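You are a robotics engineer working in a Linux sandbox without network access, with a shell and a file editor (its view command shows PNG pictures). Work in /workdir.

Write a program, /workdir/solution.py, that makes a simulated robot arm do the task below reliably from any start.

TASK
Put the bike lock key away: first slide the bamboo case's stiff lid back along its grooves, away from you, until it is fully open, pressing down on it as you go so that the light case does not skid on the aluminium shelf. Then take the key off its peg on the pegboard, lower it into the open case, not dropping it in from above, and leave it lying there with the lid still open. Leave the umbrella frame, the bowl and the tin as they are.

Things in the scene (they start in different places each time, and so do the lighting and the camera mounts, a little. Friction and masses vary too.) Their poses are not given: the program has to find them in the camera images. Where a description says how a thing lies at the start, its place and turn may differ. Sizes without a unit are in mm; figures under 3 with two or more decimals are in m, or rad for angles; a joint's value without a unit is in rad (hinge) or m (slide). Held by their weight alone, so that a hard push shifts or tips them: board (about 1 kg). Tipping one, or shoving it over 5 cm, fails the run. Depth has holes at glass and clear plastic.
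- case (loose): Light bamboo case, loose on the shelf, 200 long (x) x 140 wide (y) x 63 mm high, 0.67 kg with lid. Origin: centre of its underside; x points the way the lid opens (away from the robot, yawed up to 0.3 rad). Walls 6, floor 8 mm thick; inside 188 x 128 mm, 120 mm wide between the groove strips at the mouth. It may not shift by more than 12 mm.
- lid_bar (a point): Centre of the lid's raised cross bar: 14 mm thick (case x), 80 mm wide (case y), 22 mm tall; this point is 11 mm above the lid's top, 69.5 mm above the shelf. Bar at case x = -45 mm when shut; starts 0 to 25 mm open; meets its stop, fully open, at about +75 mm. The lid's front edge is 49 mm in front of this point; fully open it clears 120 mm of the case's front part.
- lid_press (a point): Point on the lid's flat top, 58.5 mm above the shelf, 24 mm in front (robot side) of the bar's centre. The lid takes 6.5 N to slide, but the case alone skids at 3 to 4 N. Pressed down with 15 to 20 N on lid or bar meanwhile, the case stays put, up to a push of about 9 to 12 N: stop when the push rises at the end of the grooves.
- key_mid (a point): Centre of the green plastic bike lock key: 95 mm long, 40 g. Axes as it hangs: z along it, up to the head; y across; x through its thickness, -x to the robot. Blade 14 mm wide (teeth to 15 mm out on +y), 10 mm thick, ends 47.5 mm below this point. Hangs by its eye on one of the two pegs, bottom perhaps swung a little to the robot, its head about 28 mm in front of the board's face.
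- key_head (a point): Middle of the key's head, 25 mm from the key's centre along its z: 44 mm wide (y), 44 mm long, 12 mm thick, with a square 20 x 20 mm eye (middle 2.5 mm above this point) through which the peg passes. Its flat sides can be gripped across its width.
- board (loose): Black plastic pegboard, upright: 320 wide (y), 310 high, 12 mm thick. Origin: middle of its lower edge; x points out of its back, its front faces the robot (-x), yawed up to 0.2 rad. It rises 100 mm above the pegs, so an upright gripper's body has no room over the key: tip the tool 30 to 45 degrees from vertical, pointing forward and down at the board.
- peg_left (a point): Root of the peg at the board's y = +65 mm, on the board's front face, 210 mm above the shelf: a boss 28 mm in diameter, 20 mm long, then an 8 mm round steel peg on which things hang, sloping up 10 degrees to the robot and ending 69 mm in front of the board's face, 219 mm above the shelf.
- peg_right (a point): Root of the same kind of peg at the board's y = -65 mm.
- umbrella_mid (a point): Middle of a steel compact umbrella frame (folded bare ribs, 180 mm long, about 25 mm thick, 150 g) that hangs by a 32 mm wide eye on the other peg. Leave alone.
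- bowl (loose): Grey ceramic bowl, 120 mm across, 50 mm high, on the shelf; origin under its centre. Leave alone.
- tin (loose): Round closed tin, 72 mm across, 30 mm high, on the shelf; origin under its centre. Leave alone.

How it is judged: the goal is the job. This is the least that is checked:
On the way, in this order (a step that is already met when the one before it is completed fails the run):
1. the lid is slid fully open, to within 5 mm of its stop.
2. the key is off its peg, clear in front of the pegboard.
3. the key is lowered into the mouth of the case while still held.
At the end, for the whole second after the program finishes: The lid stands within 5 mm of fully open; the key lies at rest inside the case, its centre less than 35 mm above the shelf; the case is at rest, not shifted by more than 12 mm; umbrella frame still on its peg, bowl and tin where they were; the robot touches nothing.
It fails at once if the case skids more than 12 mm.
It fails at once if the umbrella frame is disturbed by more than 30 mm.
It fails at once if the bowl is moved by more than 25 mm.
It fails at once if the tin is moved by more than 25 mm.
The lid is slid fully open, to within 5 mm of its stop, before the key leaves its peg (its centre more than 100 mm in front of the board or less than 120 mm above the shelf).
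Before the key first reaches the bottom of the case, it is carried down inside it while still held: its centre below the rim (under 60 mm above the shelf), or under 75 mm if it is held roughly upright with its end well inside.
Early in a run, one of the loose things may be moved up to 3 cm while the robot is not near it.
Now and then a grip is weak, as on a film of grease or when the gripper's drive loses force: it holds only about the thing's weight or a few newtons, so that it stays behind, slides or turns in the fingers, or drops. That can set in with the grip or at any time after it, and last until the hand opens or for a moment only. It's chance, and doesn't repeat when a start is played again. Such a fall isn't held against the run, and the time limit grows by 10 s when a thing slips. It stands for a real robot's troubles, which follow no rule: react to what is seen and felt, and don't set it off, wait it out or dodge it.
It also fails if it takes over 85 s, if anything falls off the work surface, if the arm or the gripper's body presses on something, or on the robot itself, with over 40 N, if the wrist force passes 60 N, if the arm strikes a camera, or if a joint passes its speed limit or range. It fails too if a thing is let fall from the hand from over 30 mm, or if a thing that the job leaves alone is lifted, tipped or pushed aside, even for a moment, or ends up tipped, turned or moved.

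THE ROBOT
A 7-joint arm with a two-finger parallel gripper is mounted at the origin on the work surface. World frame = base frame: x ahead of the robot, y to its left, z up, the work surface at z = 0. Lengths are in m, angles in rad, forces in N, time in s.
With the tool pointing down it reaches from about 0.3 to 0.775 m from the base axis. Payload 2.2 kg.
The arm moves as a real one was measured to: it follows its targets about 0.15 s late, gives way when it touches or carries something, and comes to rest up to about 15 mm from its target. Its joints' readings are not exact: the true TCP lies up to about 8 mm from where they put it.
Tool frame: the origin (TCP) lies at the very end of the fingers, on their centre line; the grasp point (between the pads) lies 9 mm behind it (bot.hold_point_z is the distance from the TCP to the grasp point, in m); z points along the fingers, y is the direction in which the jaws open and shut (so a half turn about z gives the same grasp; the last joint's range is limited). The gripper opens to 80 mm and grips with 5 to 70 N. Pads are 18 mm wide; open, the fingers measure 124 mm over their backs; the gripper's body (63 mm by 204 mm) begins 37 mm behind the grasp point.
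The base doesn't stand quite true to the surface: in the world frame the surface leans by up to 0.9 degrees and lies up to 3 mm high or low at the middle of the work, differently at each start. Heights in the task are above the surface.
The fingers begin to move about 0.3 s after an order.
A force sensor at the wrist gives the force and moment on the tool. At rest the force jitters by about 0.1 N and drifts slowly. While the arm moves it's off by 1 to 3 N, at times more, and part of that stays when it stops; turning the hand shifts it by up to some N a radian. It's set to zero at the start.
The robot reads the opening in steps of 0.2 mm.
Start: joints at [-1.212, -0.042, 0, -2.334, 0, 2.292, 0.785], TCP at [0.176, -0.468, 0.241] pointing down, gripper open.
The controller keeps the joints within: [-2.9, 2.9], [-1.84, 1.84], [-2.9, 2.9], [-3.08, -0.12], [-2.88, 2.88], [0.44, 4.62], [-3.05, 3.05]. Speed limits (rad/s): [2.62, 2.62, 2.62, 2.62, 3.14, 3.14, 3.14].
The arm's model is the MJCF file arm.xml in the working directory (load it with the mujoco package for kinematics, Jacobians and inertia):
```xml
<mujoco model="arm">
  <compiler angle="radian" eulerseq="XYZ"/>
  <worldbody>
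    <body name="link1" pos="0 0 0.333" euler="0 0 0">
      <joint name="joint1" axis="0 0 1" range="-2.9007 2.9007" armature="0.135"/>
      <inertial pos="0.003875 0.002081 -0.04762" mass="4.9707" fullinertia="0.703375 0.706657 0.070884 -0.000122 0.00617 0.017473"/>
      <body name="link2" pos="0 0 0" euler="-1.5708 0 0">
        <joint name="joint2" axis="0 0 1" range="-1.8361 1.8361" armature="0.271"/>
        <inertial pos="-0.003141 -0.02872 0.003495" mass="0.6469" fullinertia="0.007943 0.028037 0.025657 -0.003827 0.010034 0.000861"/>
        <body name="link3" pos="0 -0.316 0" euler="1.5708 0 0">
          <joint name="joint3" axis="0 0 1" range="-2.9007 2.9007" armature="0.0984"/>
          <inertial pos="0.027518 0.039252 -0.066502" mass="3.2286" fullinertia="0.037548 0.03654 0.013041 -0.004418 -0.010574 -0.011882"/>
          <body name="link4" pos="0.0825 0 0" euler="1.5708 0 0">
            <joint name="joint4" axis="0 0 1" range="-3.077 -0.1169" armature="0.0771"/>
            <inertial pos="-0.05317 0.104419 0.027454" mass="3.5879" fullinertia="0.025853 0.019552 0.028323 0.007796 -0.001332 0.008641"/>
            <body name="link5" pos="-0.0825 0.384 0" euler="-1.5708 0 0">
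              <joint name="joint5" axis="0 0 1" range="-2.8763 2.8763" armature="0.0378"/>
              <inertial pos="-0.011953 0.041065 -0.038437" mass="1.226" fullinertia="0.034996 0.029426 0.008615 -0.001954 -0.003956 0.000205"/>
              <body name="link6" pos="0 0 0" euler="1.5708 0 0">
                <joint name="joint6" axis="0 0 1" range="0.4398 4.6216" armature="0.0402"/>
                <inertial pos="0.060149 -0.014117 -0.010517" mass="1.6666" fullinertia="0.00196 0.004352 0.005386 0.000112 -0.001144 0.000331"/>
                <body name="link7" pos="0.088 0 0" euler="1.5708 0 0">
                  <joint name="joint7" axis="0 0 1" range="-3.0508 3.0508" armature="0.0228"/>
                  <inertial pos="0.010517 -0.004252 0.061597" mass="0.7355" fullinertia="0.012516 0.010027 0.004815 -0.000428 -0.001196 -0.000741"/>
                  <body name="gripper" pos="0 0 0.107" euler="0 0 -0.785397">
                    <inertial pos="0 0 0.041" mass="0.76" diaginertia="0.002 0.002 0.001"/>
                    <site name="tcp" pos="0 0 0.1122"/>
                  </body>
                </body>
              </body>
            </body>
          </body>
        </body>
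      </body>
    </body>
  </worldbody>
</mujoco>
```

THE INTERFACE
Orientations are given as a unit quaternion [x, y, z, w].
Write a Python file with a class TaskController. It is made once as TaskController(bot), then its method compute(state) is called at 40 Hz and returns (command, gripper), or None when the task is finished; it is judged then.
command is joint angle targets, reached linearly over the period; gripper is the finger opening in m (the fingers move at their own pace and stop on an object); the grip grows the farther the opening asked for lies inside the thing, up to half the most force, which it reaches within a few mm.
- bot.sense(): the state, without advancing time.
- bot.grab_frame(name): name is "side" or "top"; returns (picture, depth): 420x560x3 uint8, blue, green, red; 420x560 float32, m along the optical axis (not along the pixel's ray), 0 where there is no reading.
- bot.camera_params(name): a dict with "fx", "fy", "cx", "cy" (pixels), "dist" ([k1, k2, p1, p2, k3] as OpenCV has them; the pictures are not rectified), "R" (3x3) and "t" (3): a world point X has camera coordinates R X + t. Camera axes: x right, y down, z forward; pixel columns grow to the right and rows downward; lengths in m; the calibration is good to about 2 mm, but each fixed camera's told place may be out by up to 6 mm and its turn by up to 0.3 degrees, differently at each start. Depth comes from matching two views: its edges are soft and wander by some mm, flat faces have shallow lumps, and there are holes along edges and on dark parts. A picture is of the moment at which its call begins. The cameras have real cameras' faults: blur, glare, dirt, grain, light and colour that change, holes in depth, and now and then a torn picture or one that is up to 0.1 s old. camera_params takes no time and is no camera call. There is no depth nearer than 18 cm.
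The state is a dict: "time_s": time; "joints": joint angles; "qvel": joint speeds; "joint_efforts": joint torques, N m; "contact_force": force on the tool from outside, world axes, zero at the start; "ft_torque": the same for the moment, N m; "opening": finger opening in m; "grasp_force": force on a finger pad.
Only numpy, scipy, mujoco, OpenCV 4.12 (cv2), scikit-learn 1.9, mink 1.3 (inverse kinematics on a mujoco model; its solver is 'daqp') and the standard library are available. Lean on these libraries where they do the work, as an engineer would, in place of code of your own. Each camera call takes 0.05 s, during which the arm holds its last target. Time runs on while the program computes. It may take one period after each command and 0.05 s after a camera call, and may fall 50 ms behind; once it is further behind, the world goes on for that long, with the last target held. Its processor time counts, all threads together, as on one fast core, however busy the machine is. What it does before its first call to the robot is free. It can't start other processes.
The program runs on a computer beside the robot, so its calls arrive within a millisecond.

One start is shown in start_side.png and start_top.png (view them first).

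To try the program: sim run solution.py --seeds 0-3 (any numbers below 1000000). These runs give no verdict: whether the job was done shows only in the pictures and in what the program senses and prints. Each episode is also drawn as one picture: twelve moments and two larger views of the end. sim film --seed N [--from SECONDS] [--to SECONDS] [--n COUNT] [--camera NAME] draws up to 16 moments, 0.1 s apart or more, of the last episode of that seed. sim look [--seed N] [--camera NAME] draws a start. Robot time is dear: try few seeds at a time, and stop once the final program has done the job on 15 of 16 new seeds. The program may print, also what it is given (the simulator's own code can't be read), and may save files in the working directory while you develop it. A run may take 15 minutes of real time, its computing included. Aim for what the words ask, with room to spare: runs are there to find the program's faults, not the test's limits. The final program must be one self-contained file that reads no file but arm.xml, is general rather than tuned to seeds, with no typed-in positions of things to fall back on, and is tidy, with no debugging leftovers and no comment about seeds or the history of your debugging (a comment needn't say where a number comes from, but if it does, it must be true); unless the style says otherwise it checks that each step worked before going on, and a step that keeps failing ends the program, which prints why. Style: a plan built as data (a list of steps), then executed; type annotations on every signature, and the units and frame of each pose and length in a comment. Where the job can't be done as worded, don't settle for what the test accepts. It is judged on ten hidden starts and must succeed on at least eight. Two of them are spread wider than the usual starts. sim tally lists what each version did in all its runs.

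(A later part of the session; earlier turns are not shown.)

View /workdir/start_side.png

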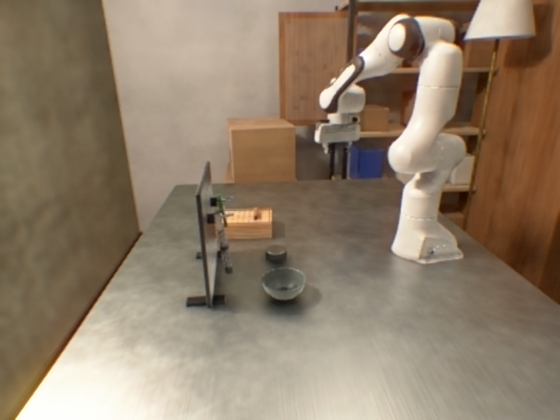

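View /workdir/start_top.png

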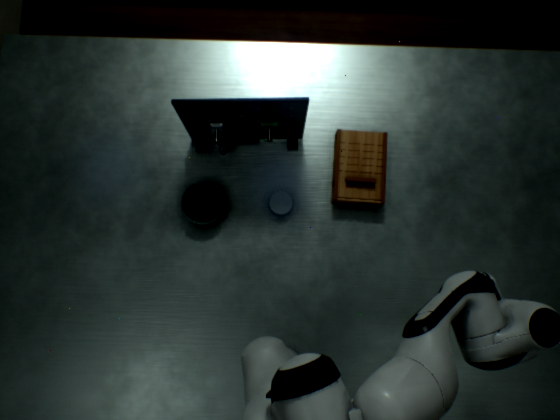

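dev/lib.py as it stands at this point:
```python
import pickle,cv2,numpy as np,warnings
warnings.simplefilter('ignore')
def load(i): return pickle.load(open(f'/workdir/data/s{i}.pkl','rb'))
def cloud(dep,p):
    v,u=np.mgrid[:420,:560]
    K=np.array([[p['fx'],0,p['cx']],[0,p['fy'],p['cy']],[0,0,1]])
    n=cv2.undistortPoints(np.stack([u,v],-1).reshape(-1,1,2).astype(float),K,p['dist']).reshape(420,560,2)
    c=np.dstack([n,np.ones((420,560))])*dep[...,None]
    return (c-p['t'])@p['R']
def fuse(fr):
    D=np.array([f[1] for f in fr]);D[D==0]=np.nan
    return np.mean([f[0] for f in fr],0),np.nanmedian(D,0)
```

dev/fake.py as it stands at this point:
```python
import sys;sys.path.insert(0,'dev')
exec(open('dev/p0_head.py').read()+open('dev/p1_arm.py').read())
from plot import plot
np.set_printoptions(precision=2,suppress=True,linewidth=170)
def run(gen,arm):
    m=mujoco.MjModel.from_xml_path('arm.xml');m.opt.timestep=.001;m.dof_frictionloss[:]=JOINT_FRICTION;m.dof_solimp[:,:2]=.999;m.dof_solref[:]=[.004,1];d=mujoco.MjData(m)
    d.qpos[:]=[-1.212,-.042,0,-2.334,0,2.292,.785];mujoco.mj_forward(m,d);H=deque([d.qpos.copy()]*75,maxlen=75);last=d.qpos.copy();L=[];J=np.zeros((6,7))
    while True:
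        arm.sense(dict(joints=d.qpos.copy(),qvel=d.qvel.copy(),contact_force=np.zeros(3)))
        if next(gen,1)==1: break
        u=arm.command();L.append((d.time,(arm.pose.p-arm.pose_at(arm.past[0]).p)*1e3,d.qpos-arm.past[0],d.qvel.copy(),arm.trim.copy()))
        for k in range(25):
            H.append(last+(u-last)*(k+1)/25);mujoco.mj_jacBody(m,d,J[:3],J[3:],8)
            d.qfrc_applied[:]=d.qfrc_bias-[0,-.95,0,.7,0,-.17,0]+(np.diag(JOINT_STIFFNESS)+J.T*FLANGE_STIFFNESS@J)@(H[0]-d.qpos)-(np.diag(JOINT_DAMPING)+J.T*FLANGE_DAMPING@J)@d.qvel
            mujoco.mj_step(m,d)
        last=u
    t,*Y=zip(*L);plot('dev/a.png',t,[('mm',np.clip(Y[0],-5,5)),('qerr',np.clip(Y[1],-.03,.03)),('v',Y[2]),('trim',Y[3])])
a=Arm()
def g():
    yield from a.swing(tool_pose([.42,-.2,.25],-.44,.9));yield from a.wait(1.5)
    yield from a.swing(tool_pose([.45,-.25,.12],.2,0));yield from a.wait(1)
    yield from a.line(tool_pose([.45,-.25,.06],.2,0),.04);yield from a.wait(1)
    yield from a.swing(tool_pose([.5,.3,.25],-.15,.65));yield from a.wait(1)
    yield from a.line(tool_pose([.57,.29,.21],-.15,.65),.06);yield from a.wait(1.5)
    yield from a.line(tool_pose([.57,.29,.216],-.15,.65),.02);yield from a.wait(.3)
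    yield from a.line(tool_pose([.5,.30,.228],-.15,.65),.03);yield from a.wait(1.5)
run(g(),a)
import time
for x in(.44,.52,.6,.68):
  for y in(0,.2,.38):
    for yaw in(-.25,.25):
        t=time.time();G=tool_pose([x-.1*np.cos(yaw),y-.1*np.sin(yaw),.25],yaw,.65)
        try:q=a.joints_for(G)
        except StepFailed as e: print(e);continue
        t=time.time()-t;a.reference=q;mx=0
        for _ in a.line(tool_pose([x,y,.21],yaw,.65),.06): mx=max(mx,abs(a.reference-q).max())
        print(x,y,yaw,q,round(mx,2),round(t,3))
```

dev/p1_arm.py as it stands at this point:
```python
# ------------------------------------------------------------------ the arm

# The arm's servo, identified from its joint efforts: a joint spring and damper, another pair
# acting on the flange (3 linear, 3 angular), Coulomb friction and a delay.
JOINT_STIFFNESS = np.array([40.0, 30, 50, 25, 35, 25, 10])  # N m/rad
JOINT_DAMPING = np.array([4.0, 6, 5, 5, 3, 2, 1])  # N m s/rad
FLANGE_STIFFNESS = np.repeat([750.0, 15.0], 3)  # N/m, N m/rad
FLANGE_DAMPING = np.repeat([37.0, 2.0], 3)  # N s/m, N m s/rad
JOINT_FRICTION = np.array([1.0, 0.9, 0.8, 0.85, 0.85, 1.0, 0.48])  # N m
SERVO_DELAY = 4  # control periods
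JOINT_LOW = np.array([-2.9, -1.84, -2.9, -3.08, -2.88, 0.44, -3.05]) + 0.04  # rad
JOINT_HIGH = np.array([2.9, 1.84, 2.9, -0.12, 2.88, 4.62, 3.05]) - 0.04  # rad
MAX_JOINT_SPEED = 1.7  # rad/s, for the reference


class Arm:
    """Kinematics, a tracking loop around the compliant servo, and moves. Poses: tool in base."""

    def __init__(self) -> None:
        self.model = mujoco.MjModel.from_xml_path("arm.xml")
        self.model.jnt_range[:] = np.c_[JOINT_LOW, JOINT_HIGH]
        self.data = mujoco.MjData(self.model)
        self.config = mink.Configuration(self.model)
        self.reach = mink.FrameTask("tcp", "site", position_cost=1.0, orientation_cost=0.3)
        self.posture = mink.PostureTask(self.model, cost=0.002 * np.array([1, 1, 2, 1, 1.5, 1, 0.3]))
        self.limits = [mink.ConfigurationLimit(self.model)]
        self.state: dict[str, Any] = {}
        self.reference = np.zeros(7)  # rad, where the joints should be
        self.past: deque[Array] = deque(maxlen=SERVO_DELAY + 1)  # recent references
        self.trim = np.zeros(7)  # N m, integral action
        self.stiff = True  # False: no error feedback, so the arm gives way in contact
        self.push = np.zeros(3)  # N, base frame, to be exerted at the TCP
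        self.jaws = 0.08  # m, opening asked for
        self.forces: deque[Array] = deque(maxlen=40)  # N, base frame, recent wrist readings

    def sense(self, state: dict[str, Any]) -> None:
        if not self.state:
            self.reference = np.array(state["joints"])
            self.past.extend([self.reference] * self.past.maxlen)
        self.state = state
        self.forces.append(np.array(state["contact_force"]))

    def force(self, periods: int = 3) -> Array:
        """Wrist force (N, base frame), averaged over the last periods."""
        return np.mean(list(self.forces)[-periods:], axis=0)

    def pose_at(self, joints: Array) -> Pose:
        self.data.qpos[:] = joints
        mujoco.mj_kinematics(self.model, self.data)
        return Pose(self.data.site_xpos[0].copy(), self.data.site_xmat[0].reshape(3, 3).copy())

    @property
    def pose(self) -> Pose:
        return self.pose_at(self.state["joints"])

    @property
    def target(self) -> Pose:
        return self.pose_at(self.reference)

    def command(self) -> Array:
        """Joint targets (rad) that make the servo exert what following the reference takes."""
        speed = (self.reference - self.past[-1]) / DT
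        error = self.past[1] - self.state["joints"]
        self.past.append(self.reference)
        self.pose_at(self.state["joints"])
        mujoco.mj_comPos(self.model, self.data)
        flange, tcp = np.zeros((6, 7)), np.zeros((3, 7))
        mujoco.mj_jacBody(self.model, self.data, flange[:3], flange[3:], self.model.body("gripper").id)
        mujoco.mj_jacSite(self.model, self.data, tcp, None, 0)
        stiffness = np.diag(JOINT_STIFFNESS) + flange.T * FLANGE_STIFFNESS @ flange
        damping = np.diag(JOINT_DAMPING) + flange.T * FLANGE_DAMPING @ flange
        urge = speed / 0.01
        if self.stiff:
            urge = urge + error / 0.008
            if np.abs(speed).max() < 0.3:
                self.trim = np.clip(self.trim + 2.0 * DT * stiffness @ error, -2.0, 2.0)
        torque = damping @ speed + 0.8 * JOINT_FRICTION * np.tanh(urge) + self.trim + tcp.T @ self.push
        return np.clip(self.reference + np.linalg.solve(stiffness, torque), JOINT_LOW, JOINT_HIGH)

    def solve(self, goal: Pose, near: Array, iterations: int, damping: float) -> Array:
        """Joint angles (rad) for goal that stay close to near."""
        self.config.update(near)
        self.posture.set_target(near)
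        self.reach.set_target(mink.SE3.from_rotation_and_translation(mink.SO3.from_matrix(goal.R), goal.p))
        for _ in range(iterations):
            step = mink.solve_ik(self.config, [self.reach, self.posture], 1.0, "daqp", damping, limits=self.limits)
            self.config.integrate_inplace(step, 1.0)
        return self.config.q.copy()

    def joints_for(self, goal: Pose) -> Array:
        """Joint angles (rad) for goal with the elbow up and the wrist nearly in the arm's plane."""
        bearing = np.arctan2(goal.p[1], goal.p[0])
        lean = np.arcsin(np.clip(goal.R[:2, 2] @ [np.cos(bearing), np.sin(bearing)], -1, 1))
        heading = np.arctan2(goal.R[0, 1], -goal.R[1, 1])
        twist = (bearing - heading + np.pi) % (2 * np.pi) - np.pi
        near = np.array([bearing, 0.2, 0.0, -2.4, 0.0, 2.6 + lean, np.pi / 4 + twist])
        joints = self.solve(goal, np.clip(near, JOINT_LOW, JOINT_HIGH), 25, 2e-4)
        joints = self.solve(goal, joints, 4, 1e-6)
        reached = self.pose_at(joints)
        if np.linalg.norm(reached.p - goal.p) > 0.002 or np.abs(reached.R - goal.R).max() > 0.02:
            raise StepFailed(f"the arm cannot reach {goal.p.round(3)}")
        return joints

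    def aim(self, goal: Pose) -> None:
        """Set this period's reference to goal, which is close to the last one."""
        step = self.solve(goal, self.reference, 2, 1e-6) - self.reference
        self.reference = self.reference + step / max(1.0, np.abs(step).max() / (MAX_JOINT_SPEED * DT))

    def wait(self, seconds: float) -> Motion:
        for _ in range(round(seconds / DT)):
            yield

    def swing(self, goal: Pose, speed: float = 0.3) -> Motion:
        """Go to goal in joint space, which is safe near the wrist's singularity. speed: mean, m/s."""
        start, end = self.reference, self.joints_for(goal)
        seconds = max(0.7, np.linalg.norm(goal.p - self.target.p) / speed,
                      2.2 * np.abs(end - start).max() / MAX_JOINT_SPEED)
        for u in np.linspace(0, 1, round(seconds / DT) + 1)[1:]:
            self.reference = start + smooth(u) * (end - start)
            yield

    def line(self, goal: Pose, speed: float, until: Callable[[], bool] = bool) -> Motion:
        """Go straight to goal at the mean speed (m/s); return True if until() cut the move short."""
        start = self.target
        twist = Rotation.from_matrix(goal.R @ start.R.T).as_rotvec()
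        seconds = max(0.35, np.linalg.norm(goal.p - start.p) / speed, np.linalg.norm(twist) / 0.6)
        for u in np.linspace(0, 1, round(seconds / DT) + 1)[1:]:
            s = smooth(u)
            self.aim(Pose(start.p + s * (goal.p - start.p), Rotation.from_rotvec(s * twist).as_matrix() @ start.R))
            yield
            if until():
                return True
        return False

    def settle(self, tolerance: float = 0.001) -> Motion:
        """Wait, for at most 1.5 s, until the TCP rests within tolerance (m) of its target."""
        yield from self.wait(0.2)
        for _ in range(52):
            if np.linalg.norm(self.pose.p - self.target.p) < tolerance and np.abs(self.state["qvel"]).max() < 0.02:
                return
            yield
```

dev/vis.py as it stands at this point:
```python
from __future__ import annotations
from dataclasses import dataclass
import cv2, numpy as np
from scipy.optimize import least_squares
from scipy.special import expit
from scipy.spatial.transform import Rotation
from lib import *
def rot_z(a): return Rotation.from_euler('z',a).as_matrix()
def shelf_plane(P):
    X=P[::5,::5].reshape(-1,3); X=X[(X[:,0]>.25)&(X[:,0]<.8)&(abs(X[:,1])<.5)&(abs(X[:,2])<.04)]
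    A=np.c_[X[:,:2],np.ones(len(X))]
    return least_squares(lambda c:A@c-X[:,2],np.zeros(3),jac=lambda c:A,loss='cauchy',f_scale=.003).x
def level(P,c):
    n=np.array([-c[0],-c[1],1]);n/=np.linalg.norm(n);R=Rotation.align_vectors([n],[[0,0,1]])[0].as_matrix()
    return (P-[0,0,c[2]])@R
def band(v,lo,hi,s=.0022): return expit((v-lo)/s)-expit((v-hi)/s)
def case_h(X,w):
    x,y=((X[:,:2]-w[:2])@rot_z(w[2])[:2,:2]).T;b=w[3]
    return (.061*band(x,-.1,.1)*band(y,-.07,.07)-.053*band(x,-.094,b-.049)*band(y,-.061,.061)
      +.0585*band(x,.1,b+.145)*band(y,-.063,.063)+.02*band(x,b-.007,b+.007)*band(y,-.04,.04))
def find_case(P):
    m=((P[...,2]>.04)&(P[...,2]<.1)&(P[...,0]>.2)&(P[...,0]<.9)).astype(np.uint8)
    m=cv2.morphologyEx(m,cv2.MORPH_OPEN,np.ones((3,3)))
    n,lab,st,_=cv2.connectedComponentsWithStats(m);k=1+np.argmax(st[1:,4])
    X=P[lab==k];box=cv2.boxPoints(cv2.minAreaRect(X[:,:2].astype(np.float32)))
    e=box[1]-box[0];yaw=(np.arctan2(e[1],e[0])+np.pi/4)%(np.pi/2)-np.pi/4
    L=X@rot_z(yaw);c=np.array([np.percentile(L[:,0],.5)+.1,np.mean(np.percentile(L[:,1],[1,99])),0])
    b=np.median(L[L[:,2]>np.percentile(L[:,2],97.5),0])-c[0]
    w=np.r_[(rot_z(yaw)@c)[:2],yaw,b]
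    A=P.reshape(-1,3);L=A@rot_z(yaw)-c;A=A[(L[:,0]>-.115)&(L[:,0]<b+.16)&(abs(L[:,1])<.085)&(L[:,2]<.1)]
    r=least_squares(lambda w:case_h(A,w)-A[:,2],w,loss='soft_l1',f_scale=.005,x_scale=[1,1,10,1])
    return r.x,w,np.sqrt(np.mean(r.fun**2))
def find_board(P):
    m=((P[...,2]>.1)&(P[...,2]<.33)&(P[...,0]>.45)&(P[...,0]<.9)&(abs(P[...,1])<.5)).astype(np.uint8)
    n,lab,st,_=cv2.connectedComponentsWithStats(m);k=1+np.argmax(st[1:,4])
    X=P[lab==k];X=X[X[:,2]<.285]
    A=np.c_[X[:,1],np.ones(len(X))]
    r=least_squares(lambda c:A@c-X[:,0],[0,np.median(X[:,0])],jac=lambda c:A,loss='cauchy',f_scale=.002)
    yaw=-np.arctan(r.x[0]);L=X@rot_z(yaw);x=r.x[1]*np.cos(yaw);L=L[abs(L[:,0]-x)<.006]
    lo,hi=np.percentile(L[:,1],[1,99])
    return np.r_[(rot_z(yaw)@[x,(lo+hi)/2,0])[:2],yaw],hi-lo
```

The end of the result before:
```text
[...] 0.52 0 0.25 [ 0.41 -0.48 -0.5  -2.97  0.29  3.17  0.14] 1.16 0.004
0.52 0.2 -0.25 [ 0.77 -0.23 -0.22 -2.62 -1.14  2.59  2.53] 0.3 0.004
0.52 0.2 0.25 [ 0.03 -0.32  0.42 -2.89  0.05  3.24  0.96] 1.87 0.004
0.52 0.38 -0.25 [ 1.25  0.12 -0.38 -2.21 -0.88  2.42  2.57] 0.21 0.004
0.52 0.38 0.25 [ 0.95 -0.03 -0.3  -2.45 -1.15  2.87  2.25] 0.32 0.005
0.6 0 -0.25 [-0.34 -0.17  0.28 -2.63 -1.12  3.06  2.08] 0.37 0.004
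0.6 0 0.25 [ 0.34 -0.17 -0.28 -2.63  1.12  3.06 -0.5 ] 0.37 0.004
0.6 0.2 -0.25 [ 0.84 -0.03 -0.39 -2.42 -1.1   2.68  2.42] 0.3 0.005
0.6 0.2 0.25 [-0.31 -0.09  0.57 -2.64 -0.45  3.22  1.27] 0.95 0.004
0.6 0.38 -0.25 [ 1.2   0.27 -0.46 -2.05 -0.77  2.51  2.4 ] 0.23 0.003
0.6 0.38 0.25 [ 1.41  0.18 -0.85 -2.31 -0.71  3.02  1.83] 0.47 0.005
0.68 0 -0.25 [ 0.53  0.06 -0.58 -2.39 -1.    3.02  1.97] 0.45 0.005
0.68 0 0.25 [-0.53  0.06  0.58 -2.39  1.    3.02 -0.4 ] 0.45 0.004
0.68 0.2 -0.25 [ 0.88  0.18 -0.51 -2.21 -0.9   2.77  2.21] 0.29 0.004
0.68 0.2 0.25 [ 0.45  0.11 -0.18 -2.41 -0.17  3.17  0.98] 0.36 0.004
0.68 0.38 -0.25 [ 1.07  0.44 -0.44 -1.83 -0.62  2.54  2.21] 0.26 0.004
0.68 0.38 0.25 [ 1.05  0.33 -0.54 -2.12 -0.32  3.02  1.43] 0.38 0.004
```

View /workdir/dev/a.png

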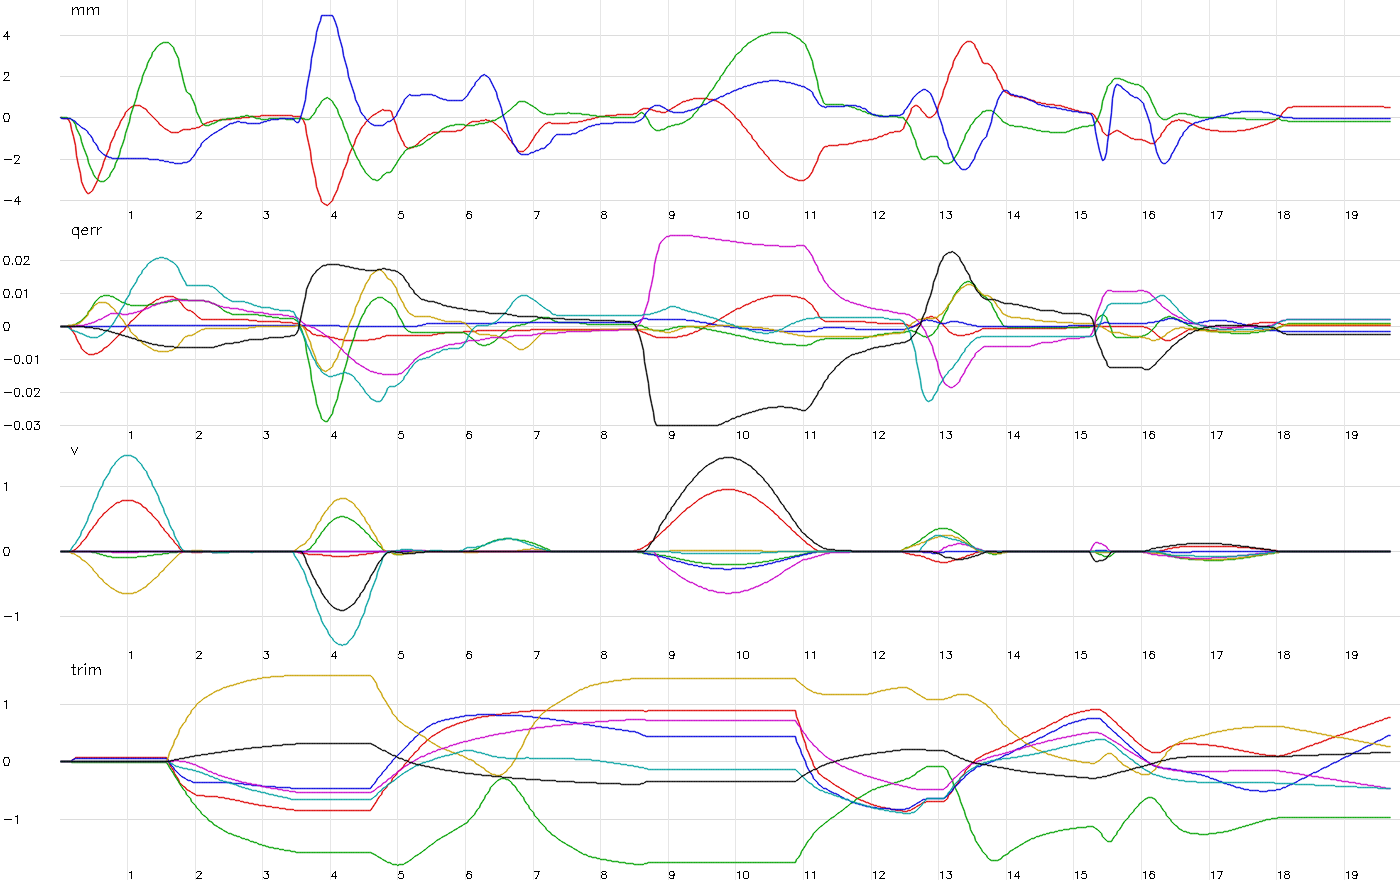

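```bash
cd /workdir; python - <<'E'
s=open('dev/p1_arm.py').read()
s=s.replace('''        urge = speed / 0.01
        if self.stiff:
            urge = urge + error / 0.008
            if np.abs(speed).max() < 0.3:
                self.trim = np.clip(self.trim + 2.0 * DT * stiffness @ error, -2.0, 2.0)
        torque = damping @ speed + 0.8 * JOINT_FRICTION * np.tanh(urge) + self.trim + tcp.T @ self.push
''','''        urge = speed / 0.02
        self.trim *= np.exp(-DT * (0.5 + np.abs(speed) / 0.03))
        if self.stiff:
            urge = urge + error / 0.004
            if np.abs(speed).max() < 0.3:
                self.trim = np.clip(self.trim + 2.5 * DT * stiffness @ error, -1.5, 1.5)
        torque = (damping @ speed + 0.9 * JOINT_FRICTION * np.tanh(urge) + JOINT_BIAS + self.trim
                  + tcp.T @ self.push)
''').replace("SERVO_DELAY = 4","JOINT_BIAS = np.array([0.0, -0.95, 0, 0.7, 0, -0.17, 0])  # N m, weight the servo leaves uncarried\nSERVO_DELAY = 4")
open('dev/p1_arm.py','w').write(s)
E
python dev/fake.py >/dev/null
```

View /workdir/dev/a.png

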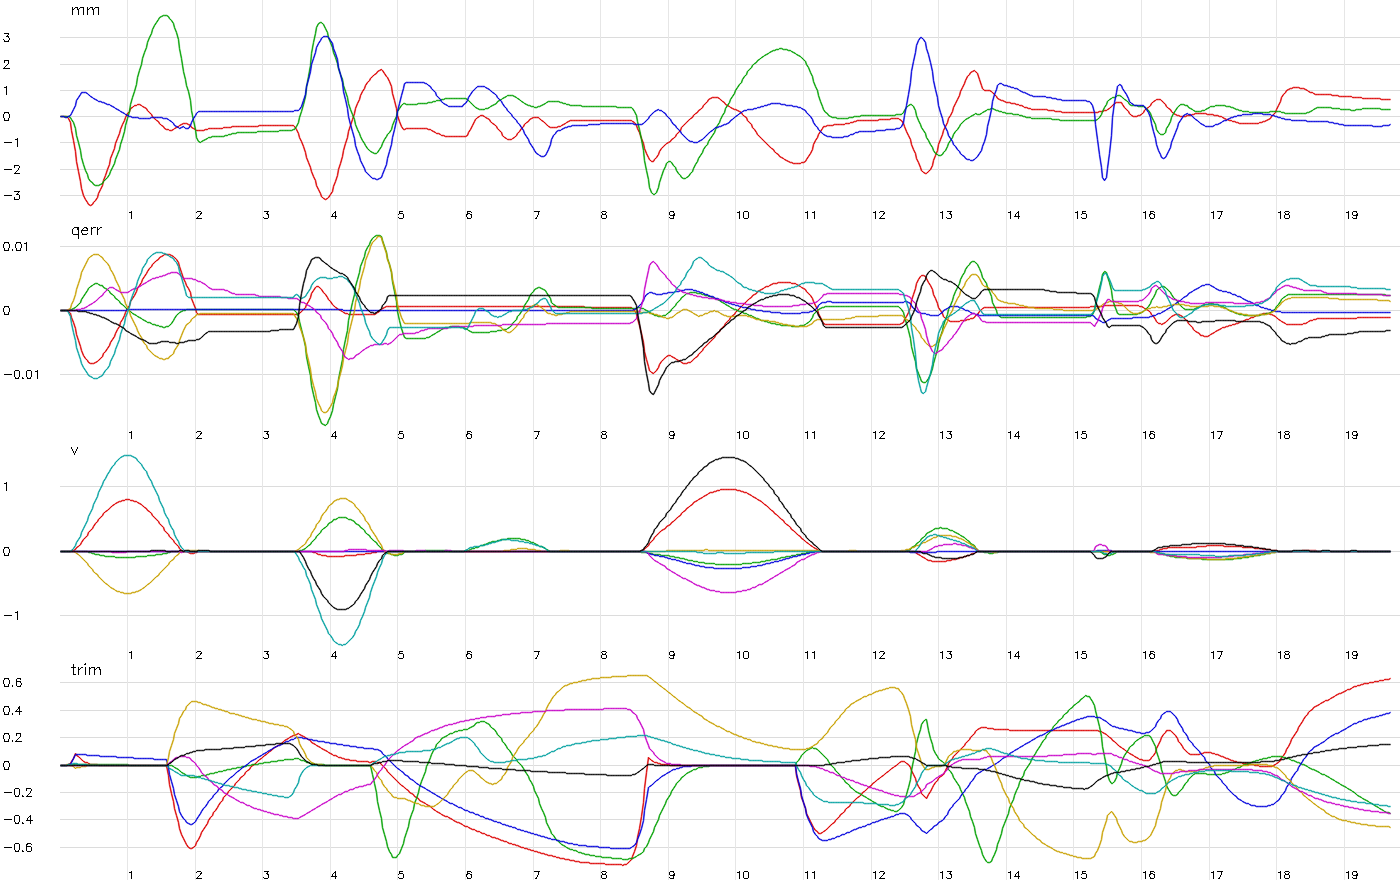

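```bash
cd /workdir; python - <<'E'
s=open('dev/p0_head.py').read()
s=s.replace("from scipy.special import expit\n","from scipy.special import expit\nfrom scipy.stats import binned_statistic\n")
s+='''def box_distance(points: Array, low: Any, high: Any) -> Array:
    """Signed distance (m) of each point from the axis-aligned box between two corners."""
    beyond = np.maximum(np.asarray(low) - points, points - np.asarray(high))
    return np.linalg.norm(np.maximum(beyond, 0), axis=-1) + np.minimum(beyond.max(axis=-1), 0)


def box_corners(low: Any, high: Any) -> Array:
    return np.array(list(itertools.product(*zip(low, high))))


# ------------------------------------------------------------------ the things (m)

RIM_Z, LID_Z, FLOOR_Z = 0.063, 0.0585, 0.008  # case frame
BAR_SHUT_X, BAR_OPEN_X = -0.045, 0.075  # case frame, centre of the lid's bar
MOUTH_X = (-0.094, 0.026)  # case frame, front wall to the open lid's edge
PEG_Y = 0.065  # board frame, either side
PEG_OUT = np.array([-np.cos(np.radians(10)), 0.0, np.sin(np.radians(10))])  # board frame, root to end
PEG_END_X = -0.069  # board frame
HUNG_HEAD = np.array([-0.028, 0.0, 0.203])  # board frame, middle of the hung key's head (y: from its peg)
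KEY_HALF, KEY_HEAD_Z, KEY_WIDTH = 0.0475, 0.025, 0.044  # key frame
KEY_BOXES = [((-0.006, -0.022, 0.003), (0.006, 0.022, 0.047)),  # key frame, corners of the head
             ((-0.005, -0.007, -0.0475), (0.005, 0.010, 0.003))]  # and of the blade with its teeth
GRASP_Z = -0.009  # tool frame, between the pads
PALM_Z = -0.046  # tool frame, where the hand's body begins


'''
open('dev/p0_head.py','w').write(s)
s=open('dev/p1_arm.py').read()
s=s.replace('''MAX_JOINT_SPEED = 1.7  # rad/s, for the reference
''','''MAX_JOINT_SPEED = 1.7  # rad/s, for the reference
# Balls that roughly cover the wrist and hand: body, centre in its frame (m), radius (m).
BALLS = [("link5", (0, 0.06, 0), 0.07), ("link5", (0, 0.08, -0.09), 0.045), ("link6", (0, 0, 0), 0.065),
         ("link6", (0.088, 0.03, 0), 0.06), ("link7", (0, 0, 0.07), 0.055), ("gripper", (0, 0, 0.1), 0.02),
         *[("gripper", (0, y, z), 0.03) for y in (-0.078, -0.03, 0.03, 0.078) for z in (0.005, 0.04)]]
''')
a=s.index("    def swing(");b=s.index("    def line(")
s=s[:a]+'''    def follow(self, curve: Callable[[float], Array]) -> Motion:
        """Run along curve, which gives the joint angles (rad) for a progress from 0 to 1."""
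        samples = np.array([curve(s) for s in np.linspace(0, 1, 11)])
        tcp = np.array([self.pose_at(joints).p for joints in samples])
        seconds = max(0.8, np.linalg.norm(np.diff(tcp, axis=0), axis=1).sum() / 0.3,
                      20 * np.abs(np.diff(samples, axis=0)).max() / MAX_JOINT_SPEED)
        for u in np.linspace(0, 1, round(seconds / DT) + 1)[1:]:
            self.reference = curve(smooth(u))
            yield

'''+s[b:]
s=s.replace('''    def command(self)''','''    def balls_at(self, joints: Array) -> tuple[Array, Array]:
        """Centres (m, base frame) and radii (m) of the balls that cover the wrist and hand."""
        self.pose_at(joints)
        bodies = [self.data.body(name) for name, _, _ in BALLS]
        centres = [body.xpos + body.xmat.reshape(3, 3) @ ball[1] for body, ball in zip(bodies, BALLS)]
        return np.array(centres), np.array([ball[2] for ball in BALLS])

    def command(self)''')
s=s.replace('''    def joints_for(self, goal: Pose) -> Array:
        """Joint angles (rad) for goal with the elbow up and the wrist nearly in the arm's plane."""''','''    def joints_for(self, goal: Pose, swivel: float = 0.0) -> Optional[Array]:
        """Joint angles (rad) for goal with the elbow up and swung out by about swivel (rad), if any."""''')
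s=s.replace("near = np.array([bearing, 0.2, 0.0,","near = np.array([bearing - swivel, 0.2, swivel,")
s=s.replace('''        reached = self.pose_at(joints)
        if np.linalg.norm(reached.p - goal.p) > 0.002 or np.abs(reached.R - goal.R).max() > 0.02:
            raise StepFailed(f"the arm cannot reach {goal.p.round(3)}")
        return joints
''','''        reached = self.pose_at(joints)
        exact = np.linalg.norm(reached.p - goal.p) < 0.002 and np.abs(reached.R - goal.R).max() < 0.02
        return joints if exact else None
''')
open('dev/p1_arm.py','w').write(s)
E
cat > dev/p2_vis.py <<'E'
# ------------------------------------------------------------------ seeing

HAND_FACE_X = 0.0175  # m, tool frame, the flat side of the hand's body
HAND_MIDDLE_Y = -0.002  # m, tool frame, halfway between that side's ends
HAND_EDGE_Z = -0.051  # m, tool frame, where that side ends towards the fingers, as depth shows it


@dataclass(frozen=True)
class View:
    """A few frames of one camera, merged. Its points are in the frame in which `camera` is given."""
    green: Array  # per pixel, how much greener than the rest of the picture
    points: Array  # m, per pixel; NaN where there is no depth
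    rays: Array  # per pixel, camera frame, scaled to unit depth
    camera: Pose
    matrix: Array
    distortion: Array

    def seen_from(self, frame: Pose) -> View:
        return View(self.green, frame.to_local(self.points), self.rays, frame.inverse() @ self.camera,
                    self.matrix, self.distortion)

    def pixels(self, points: Array) -> Array:
        local = self.camera.to_local(points).reshape(-1, 3)
        return cv2.projectPoints(local, np.zeros(3), np.zeros(3), self.matrix, self.distortion)[0][:, 0]

    def on_plane(self, mask: Array, axis: int, level: float) -> Array:
        """Where the masked pixels' rays reach level (m) along a coordinate axis."""
        rays = self.rays[mask] @ self.camera.R.T
        return self.camera.p + rays * ((level - self.camera.p[axis]) / rays[:, axis])[:, None]


class Camera:
    def __init__(self, bot: Any, name: str) -> None:
        self.bot, self.name = bot, name
        params = bot.camera_params(name)
        self.pose = Pose(np.asarray(params["t"]), np.asarray(params["R"])).inverse()  # in base, as told
        self.matrix = np.array([[params["fx"], 0, params["cx"]], [0, params["fy"], params["cy"]], [0, 0, 1]])
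        self.distortion = np.asarray(params["dist"], float)
        pixels = np.dstack(np.meshgrid(np.arange(560.0), np.arange(420.0)))
        flat = cv2.undistortPoints(pixels.reshape(-1, 1, 2), self.matrix, self.distortion)
        self.rays = np.dstack([flat.reshape(420, 560, 2), np.ones((420, 560))])

    def look(self, frames: int = 5) -> View:
        """The median of several frames, which removes grain and torn pictures; in base, as told."""
        pictures, depths = zip(*(self.bot.grab_frame(self.name) for _ in range(frames)))
        blue, green, red = cv2.split(np.sort(pictures, axis=0)[frames // 2].astype(np.float32))
        greenness = (green - np.maximum(red, blue)) / np.sqrt(green + 10)
        greenness = np.maximum(greenness - max(float(np.median(greenness[::4, ::4])), 0.0), 0)
        missing = np.sum(np.array(depths) <= 0, axis=0)
        middle = np.minimum((missing + frames) // 2, frames - 1)
        depth = np.take_along_axis(np.sort(depths, axis=0), middle[None], axis=0)[0]
        depth[missing > frames // 2] = np.nan
        return View(greenness, self.pose.to_parent(self.rays * depth[..., None]), self.rays, self.pose,
                    self.matrix, self.distortion)


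def inside(points: Array, low: Any, high: Any) -> Array:
    return np.all((points > low) & (points < high), axis=-1)


def blobs(mask: Array, least: int) -> list[Array]:
    """The connected parts of mask with at least so many pixels, largest first."""
    _, labels, stats, _ = cv2.connectedComponentsWithStats(mask.astype(np.uint8))
    areas = stats[1:, cv2.CC_STAT_AREA]
    return [labels == k + 1 for k in np.argsort(-areas) if areas[k] >= least]


def outline(across: Array, along: Array, side: str) -> float:
    """The "min" or "max" of along (m), as the median over 4 mm strips of across (m)."""
    strips = max(1, int(np.ptp(across) / 0.004))
    return float(np.nanmedian(binned_statistic(across, along, side, strips).statistic))


def find_shelf(view: View) -> Pose:
    """The shelf frame in the view's frame."""
    points = view.points[::5, ::5]
    points = points[inside(points, (0.25, -0.5, -0.04), (0.8, 0.5, 0.04))]
    if len(points) < 300:
        raise StepFailed("the shelf is not in view")
    terms = np.c_[points[:, :2], np.ones(len(points))]
    a, b, c = least_squares(lambda k: terms @ k - points[:, 2], np.zeros(3), loss="cauchy", f_scale=0.003).x
    return Pose(c * UP, Rotation.align_vectors([[-a, -b, 1.0]], [UP])[0].as_matrix())


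def find_board(view: View, before: Optional[Pose]) -> Pose:
    """The board frame in the shelf frame, from its front face; near before, if that is given."""
    if before is None:
        mask = inside(view.points, (0.36, -0.6, 0.1), (0.95, 0.6, 0.285))
    else:
        mask = inside(before.to_local(view.points), (-0.055, -0.22, 0.1), (0.055, 0.22, 0.285))
    for blob in blobs(mask, 300):
        points = view.points[blob]
        slope, x = least_squares(lambda k: k[0] * points[:, 1] + k[1] - points[:, 0],
                                 [0.0, np.median(points[:, 0])], loss="cauchy", f_scale=0.002).x
        face = upright(x, 0.0, -np.arctan(slope))
        local = face.to_local(points)
        local = local[np.abs(local[:, 0]) < 0.006]
        right, left = (outline(local[:, 2], local[:, 1], side) for side in ("min", "max"))
        if 0.28 < left - right < 0.345:
            return face @ upright(0.0, (left + right) / 2, 0.0)
    raise StepFailed("the pegboard is not in view")


def case_heights(points: Array, fit: Array) -> Array:
    """The case's blurred height (m) under points (shelf frame); fit: x, y (m), yaw (rad), bar's case x (m)."""
    x, y, _ = upright(*fit[:3]).to_local(points).T
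    bar = fit[3]

    def patch(x_from: float, x_to: float, half_width: float) -> Array:
        edges = expit(np.array([x - x_from, x - x_to, y + half_width, y - half_width]) / 0.0022)
        return (edges[0] - edges[1]) * (edges[2] - edges[3])

    return (0.060 * patch(-0.1, 0.1, 0.07) - 0.052 * patch(MOUTH_X[0], bar - 0.049, 0.061)
            + LID_Z * patch(0.1, max(0.1, bar + 0.14), 0.063) + 0.02 * patch(bar - 0.007, bar + 0.007, 0.04))


def find_case(view: View) -> tuple[Pose, float]:
    """The case frame in the shelf frame, and the case x (m) of the lid's bar."""
    mask = inside(view.points, (0.22, -0.65, 0.04), (0.95, 0.65, 0.1))
    for blob in blobs(mask, 1500):
        top = view.points[blob]
        corners = cv2.boxPoints(cv2.minAreaRect(top[:, :2].astype(np.float32)))
        edge = corners[1] - corners[0]
        yaw = (np.arctan2(edge[1], edge[0]) + np.pi / 4) % (np.pi / 2) - np.pi / 4
        local = top @ turn("z", yaw)
        (front, right), (back, left) = np.percentile(local[:, :2], [1, 99], axis=0)
        if not (0.12 < left - right < 0.17 and 0.17 < back - front < 0.35):
            continue
        guess = upright(0, 0, yaw) @ upright(front + 0.097, (left + right) / 2, 0)
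        bar = float(np.clip(back - front - 0.237, BAR_SHUT_X, BAR_OPEN_X))
        near = view.points[inside(guess.to_local(view.points), (-0.115, -0.085, -0.02), (bar + 0.16, 0.085, 0.1))]
        fit = least_squares(lambda k: case_heights(near, k) - near[:, 2], [*guess.p[:2], yaw, bar],
                            loss="soft_l1", f_scale=0.005, x_scale=[1, 1, 10, 1], max_nfev=20)
        if np.median(np.abs(fit.fun)) < 0.008:
            return upright(*fit.x[:3]), float(fit.x[3])
    raise StepFailed("the case is not in view")


def find_hand(view: View, tool: Pose) -> Array:
    """How far (m, view's frame) the hand is seen from tool, by the upturned flat side of its body."""
    local = tool.to_local(view.points)
    local = local[inside(local, (-0.04, -0.14, -0.14), (0.06, 0.14, 0.0))]
    offset = np.zeros(3)
    for depth in (0.025, 0.008, 0.006):
        points = local - offset
        face = points[np.abs(points[:, 0] - HAND_FACE_X) < depth]
        core = face[inside(face, (-1, -0.085, -0.095), (1, 0.085, -0.065))]
        if len(core) < 100:
            raise StepFailed("the hand is not in view")
        offset[0] += np.median(core[np.abs(core[:, 1]) > 0.04, 0]) - HAND_FACE_X
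        points = local - offset
        face = points[np.abs(points[:, 0] - HAND_FACE_X) < 0.005]
        band = face[(face[:, 2] > -0.1) & (face[:, 2] < -0.06)]
        ends = [outline(band[:, 2], band[:, 1], side) for side in ("min", "max")]
        middle = face[np.abs(face[:, 1]) < 0.09]
        offset[1:] += np.mean(ends) - HAND_MIDDLE_Y, outline(middle[:, 1], middle[:, 2], "max") - HAND_EDGE_Z
    if not 0.175 < ends[1] - ends[0] < 0.215 or np.linalg.norm(offset) > 0.035:
        raise StepFailed("the hand does not look as it should")
    return tool.R @ offset


def match_key(view: View, key: Pose, reach: int) -> tuple[float, Array]:
    """Slide the outline of a key at this pose over the green, up to reach pixels each way.

    Returns the best correlation and the horizontal shift (m, view's frame) that gives it.
    """
    zoom = 3
    hulls = [view.pixels(key.to_parent(box_corners(*box))) for box in KEY_BOXES]
    corner = np.floor(np.vstack(hulls).min(axis=0)) - 4
    size = (np.ceil(np.vstack(hulls).max(axis=0)) + 5 - corner).astype(int)
    template = np.zeros(size[::-1] * zoom, np.float32)
    for hull in hulls:
        vertices = np.round(((hull - corner + 0.5) * zoom - 0.5) * 16).astype(np.int32)
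        cv2.fillConvexPoly(template, cv2.convexHull(vertices), 1.0, shift=4)
    patch = cv2.getRectSubPix(view.green, tuple(size + 2 * reach), tuple(corner + (size - 1) / 2))
    patch = cv2.resize(patch, None, fx=zoom, fy=zoom, interpolation=cv2.INTER_LINEAR)
    scores = cv2.matchTemplate(patch, cv2.GaussianBlur(template, (0, 0), 0.7 * zoom), cv2.TM_CCOEFF_NORMED)
    _, score, _, best = cv2.minMaxLoc(scores)
    origin, *moved = view.pixels(key.p + 0.01 * np.array([[0, 0, 0], [1, 0, 0], [0, 1, 0]]))
    shift = np.linalg.solve((np.array(moved) - origin).T / 0.01, np.array(best) / zoom - reach)
    return score, np.append(shift, 0.0)


def find_hung_key(view: View, board: Pose) -> Optional[Pose]:
    """The key frame in the board frame, if the key hangs on a peg. view: shelf frame."""
    found = []
    for y, x, swing in itertools.product((PEG_Y, -PEG_Y), (0.0, -0.02), (0.0, 0.07, 0.14, 0.21)):
        key = Pose(HUNG_HEAD + (x, y, -0.17 * x), turn("y", swing)) @ Pose(-KEY_HEAD_Z * UP, np.eye(3))
        score, shift = match_key(view, board @ key, 5)
        found.append((score, key.shifted(shift @ board.R)))
    score, key = max(found, key=lambda match: match[0])
    column, row = view.pixels((board @ key).to_parent(KEY_HEAD_Z * UP))[0].round().astype(int)
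    aloft = np.any(view.points[row - 2:row + 3, column - 2:column + 3, 2] > 0.15)
    return key if score > 0.55 and aloft else None


def find_lying_key(view: View, region: Array) -> Optional[Pose]:
    """The key frame in the shelf frame (x up), if the key lies within the region of the picture."""
    green = cv2.GaussianBlur(view.green, (0, 0), 1.0) * region
    peak = cv2.GaussianBlur(green, (0, 0), 2.0).max()
    for blob in blobs(green > max(0.5 * peak, 0.35), 60)[:1]:
        heights = view.points[blob][:, 2]
        height = float(np.nanpercentile(heights, 60))
        points = view.on_plane(blob, 2, height)[:, :2]
        centre = points.mean(axis=0)
        axis = np.linalg.svd(points - centre, full_matrices=False)[2][0]
        along = (points - centre) @ axis
        known = np.isfinite(heights)
        slope = np.polyfit(along[known], heights[known], 1)[0] if height > 0.018 else 0.0
        found = []
        for sign, twist in itertools.product((1, -1), (-0.2, -0.1, 0.0, 0.1, 0.2)):
            yaw = np.arctan2(sign * axis[1], sign * axis[0]) + twist
            axes = turn("z", yaw + np.pi) @ turn("y", np.arctan(sign * slope) - np.pi / 2)
            key = Pose(np.append(centre, max(height - 0.005, 0.006)) - 0.01 * axes[:, 2], axes)
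            score, shift = match_key(view, key, 6)
            found.append((score, key.shifted(shift)))
        score, key = max(found, key=lambda match: match[0])
        return key if score > 0.45 else None
    return None


def find_held_tip(view: View) -> Optional[Array]:
    """The end of the held key's blade (m, tool frame) in a view from the side, given in the tool frame."""
    body = view.points[inside(view.points, (-0.05, -0.13, -0.1), (0.05, 0.13, -0.06))]
    near = inside(view.points, (-0.12, -0.06, -0.05), (0.12, 0.06, 0.11))
    if len(body) < 50 or not near.any():
        return None
    green = cv2.GaussianBlur(view.green, (0, 0), 0.8) * cv2.dilate(near.astype(np.uint8), np.ones((7, 7)))
    mask = green > max(0.4 * green.max(), 0.35)
    if mask.sum() < 25:
        return None
    points = view.on_plane(mask, 1, 0.0)
    reach = np.linalg.norm(points - GRASP_Z * UP, axis=1)
    return points[reach > np.percentile(reach, 93)].mean(axis=0)


E
cat > dev/t_vis.py <<'E'
import sys,time;sys.path.insert(0,'dev')
exec(open('dev/p0_head.py').read()+open('dev/p2_vis.py').read())
from lib import *
np.set_printoptions(precision=4,suppress=True,linewidth=170)
class B:
    def __init__(s,d): s.d=d;s.k=0
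    def camera_params(s,n): return s.d[n+'_p']
    def grab_frame(s,n): s.k+=1;return s.d[n][s.k%len(s.d[n])]
if __name__=='__main__':
  for i in range(12):
    c=Camera(B(load(i)),'top');t=time.process_time();v=c.look();t1=time.process_time();v=v.seen_from(find_shelf(v));b=find_board(v,None);b2=find_board(v,b);cs,bar=find_case(v);t2=time.process_time();k=find_hung_key(v,b);t3=time.process_time()
    print(i,b.p[:2],round(b.yaw,3),(b2.p-b.p)[:2],cs.p[:2],round(cs.yaw,3),round(bar,4),k.to_parent(KEY_HEAD_Z*UP),k.R[0,2].round(2),np.round(match_key(v,b@k,2)[0],2),np.diff([t,t1,t2,t3]).round(2),v.green.max())
  for e in (0,1):
    log,shots=pickle.load(open(f'data/e1_{e}.pkl','rb'))
    for k in(2,3,4):
        try:print(find_hand(Camera(B(shots[k]),'top').look(3),Pose(*shots[k]['fk']))*1e3)
        except StepFailed as x: print(x)
E
python dev/t_vis.py
```

```text
0 [0.6166 0.2579] 0.015 [0. 0.] [ 0.455  -0.1525] -0.292 -0.0219 [-0.0279 -0.0617  0.203 ] 0.14 0.86 [0.07 0.13 0.03] 5.571429
1 [0.5471 0.187 ] 0.024 [0. 0.] [ 0.4642 -0.2522] 0.255 -0.0375 [-0.0272  0.0641  0.203 ] 0.14 0.94 [0.06 0.13 0.03] 7.00649
2 [0.5454 0.1197] -0.091 [0. 0.] [ 0.4518 -0.2057] -0.258 -0.0278 [-0.0246 -0.0638  0.203 ] 0.0 0.69 [0.07 0.13 0.03] 5.515433
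3 [0.496  0.2763] 0.091 [0. 0.] [ 0.4106 -0.3162] 0.074 -0.0441 [-0.0262 -0.0634  0.203 ] 0.14 0.82 [0.06 0.12 0.02] 5.1517777
4 [0.6059 0.2856] 0.148 [0. 0.] [ 0.5899 -0.2675] -0.275 -0.0276 [-0.0285  0.0676  0.203 ] 0.14 0.94 [0.06 0.12 0.02] 6.529881
5 [0.6522 0.1086] -0.171 [0. 0.] [ 0.5456 -0.2499] -0.127 -0.0449 [-0.0255  0.0663  0.203 ] 0.14 0.9 [0.06 0.14 0.03] 5.317117
6 [0.6424 0.2012] 0.074 [0. 0.] [ 0.5112 -0.2721] -0.063 -0.0196 [-0.0289  0.065   0.203 ] 0.14 0.93 [0.07 0.15 0.03] 6.529881
7 [0.6419 0.1372] 0.123 [0. 0.] [ 0.4772 -0.127 ] -0.157 -0.0377 [-0.0289  0.0651  0.203 ] 0.14 0.85 [0.07 0.17 0.03] 5.415034
8 [0.5799 0.2528] -0.154 [0. 0.] [ 0.4884 -0.2624] 0.188 -0.0249 [-0.0308  0.0661  0.203 ] 0.14 0.85 [0.06 0.13 0.03] 3.9597926
9 [0.6232 0.2848] -0.197 [0. 0.] [ 0.486  -0.1196] 0.161 -0.0241 [-0.0279 -0.0606  0.203 ] 0.14 0.96 [0.09 0.12 0.03] 6.7976465
10 [0.6133 0.21  ] -0.035 [0. 0.] [ 0.493  -0.3008] -0.197 -0.0306 [-0.0288 -0.0659  0.203 ] 0.14 0.9 [0.06 0.15 0.03] 6.314818
11 [0.633  0.1495] 0.178 [0. 0.] [ 0.546  -0.2822] -0.299 -0.0432 [-0.0271 -0.0652  0.203 ] 0.07 0.83 [0.05 0.17 0.03] 4.485426
[1.6915 0.2043 3.0641]
[-4.1902 -4.5279  6.7628]
[-5.9553 -3.5661  8.9938]
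[-9.8775  7.6556  3.5508]
[-13.1437   5.6569   5.3751]
[-14.2878   4.9243   8.2503]
```

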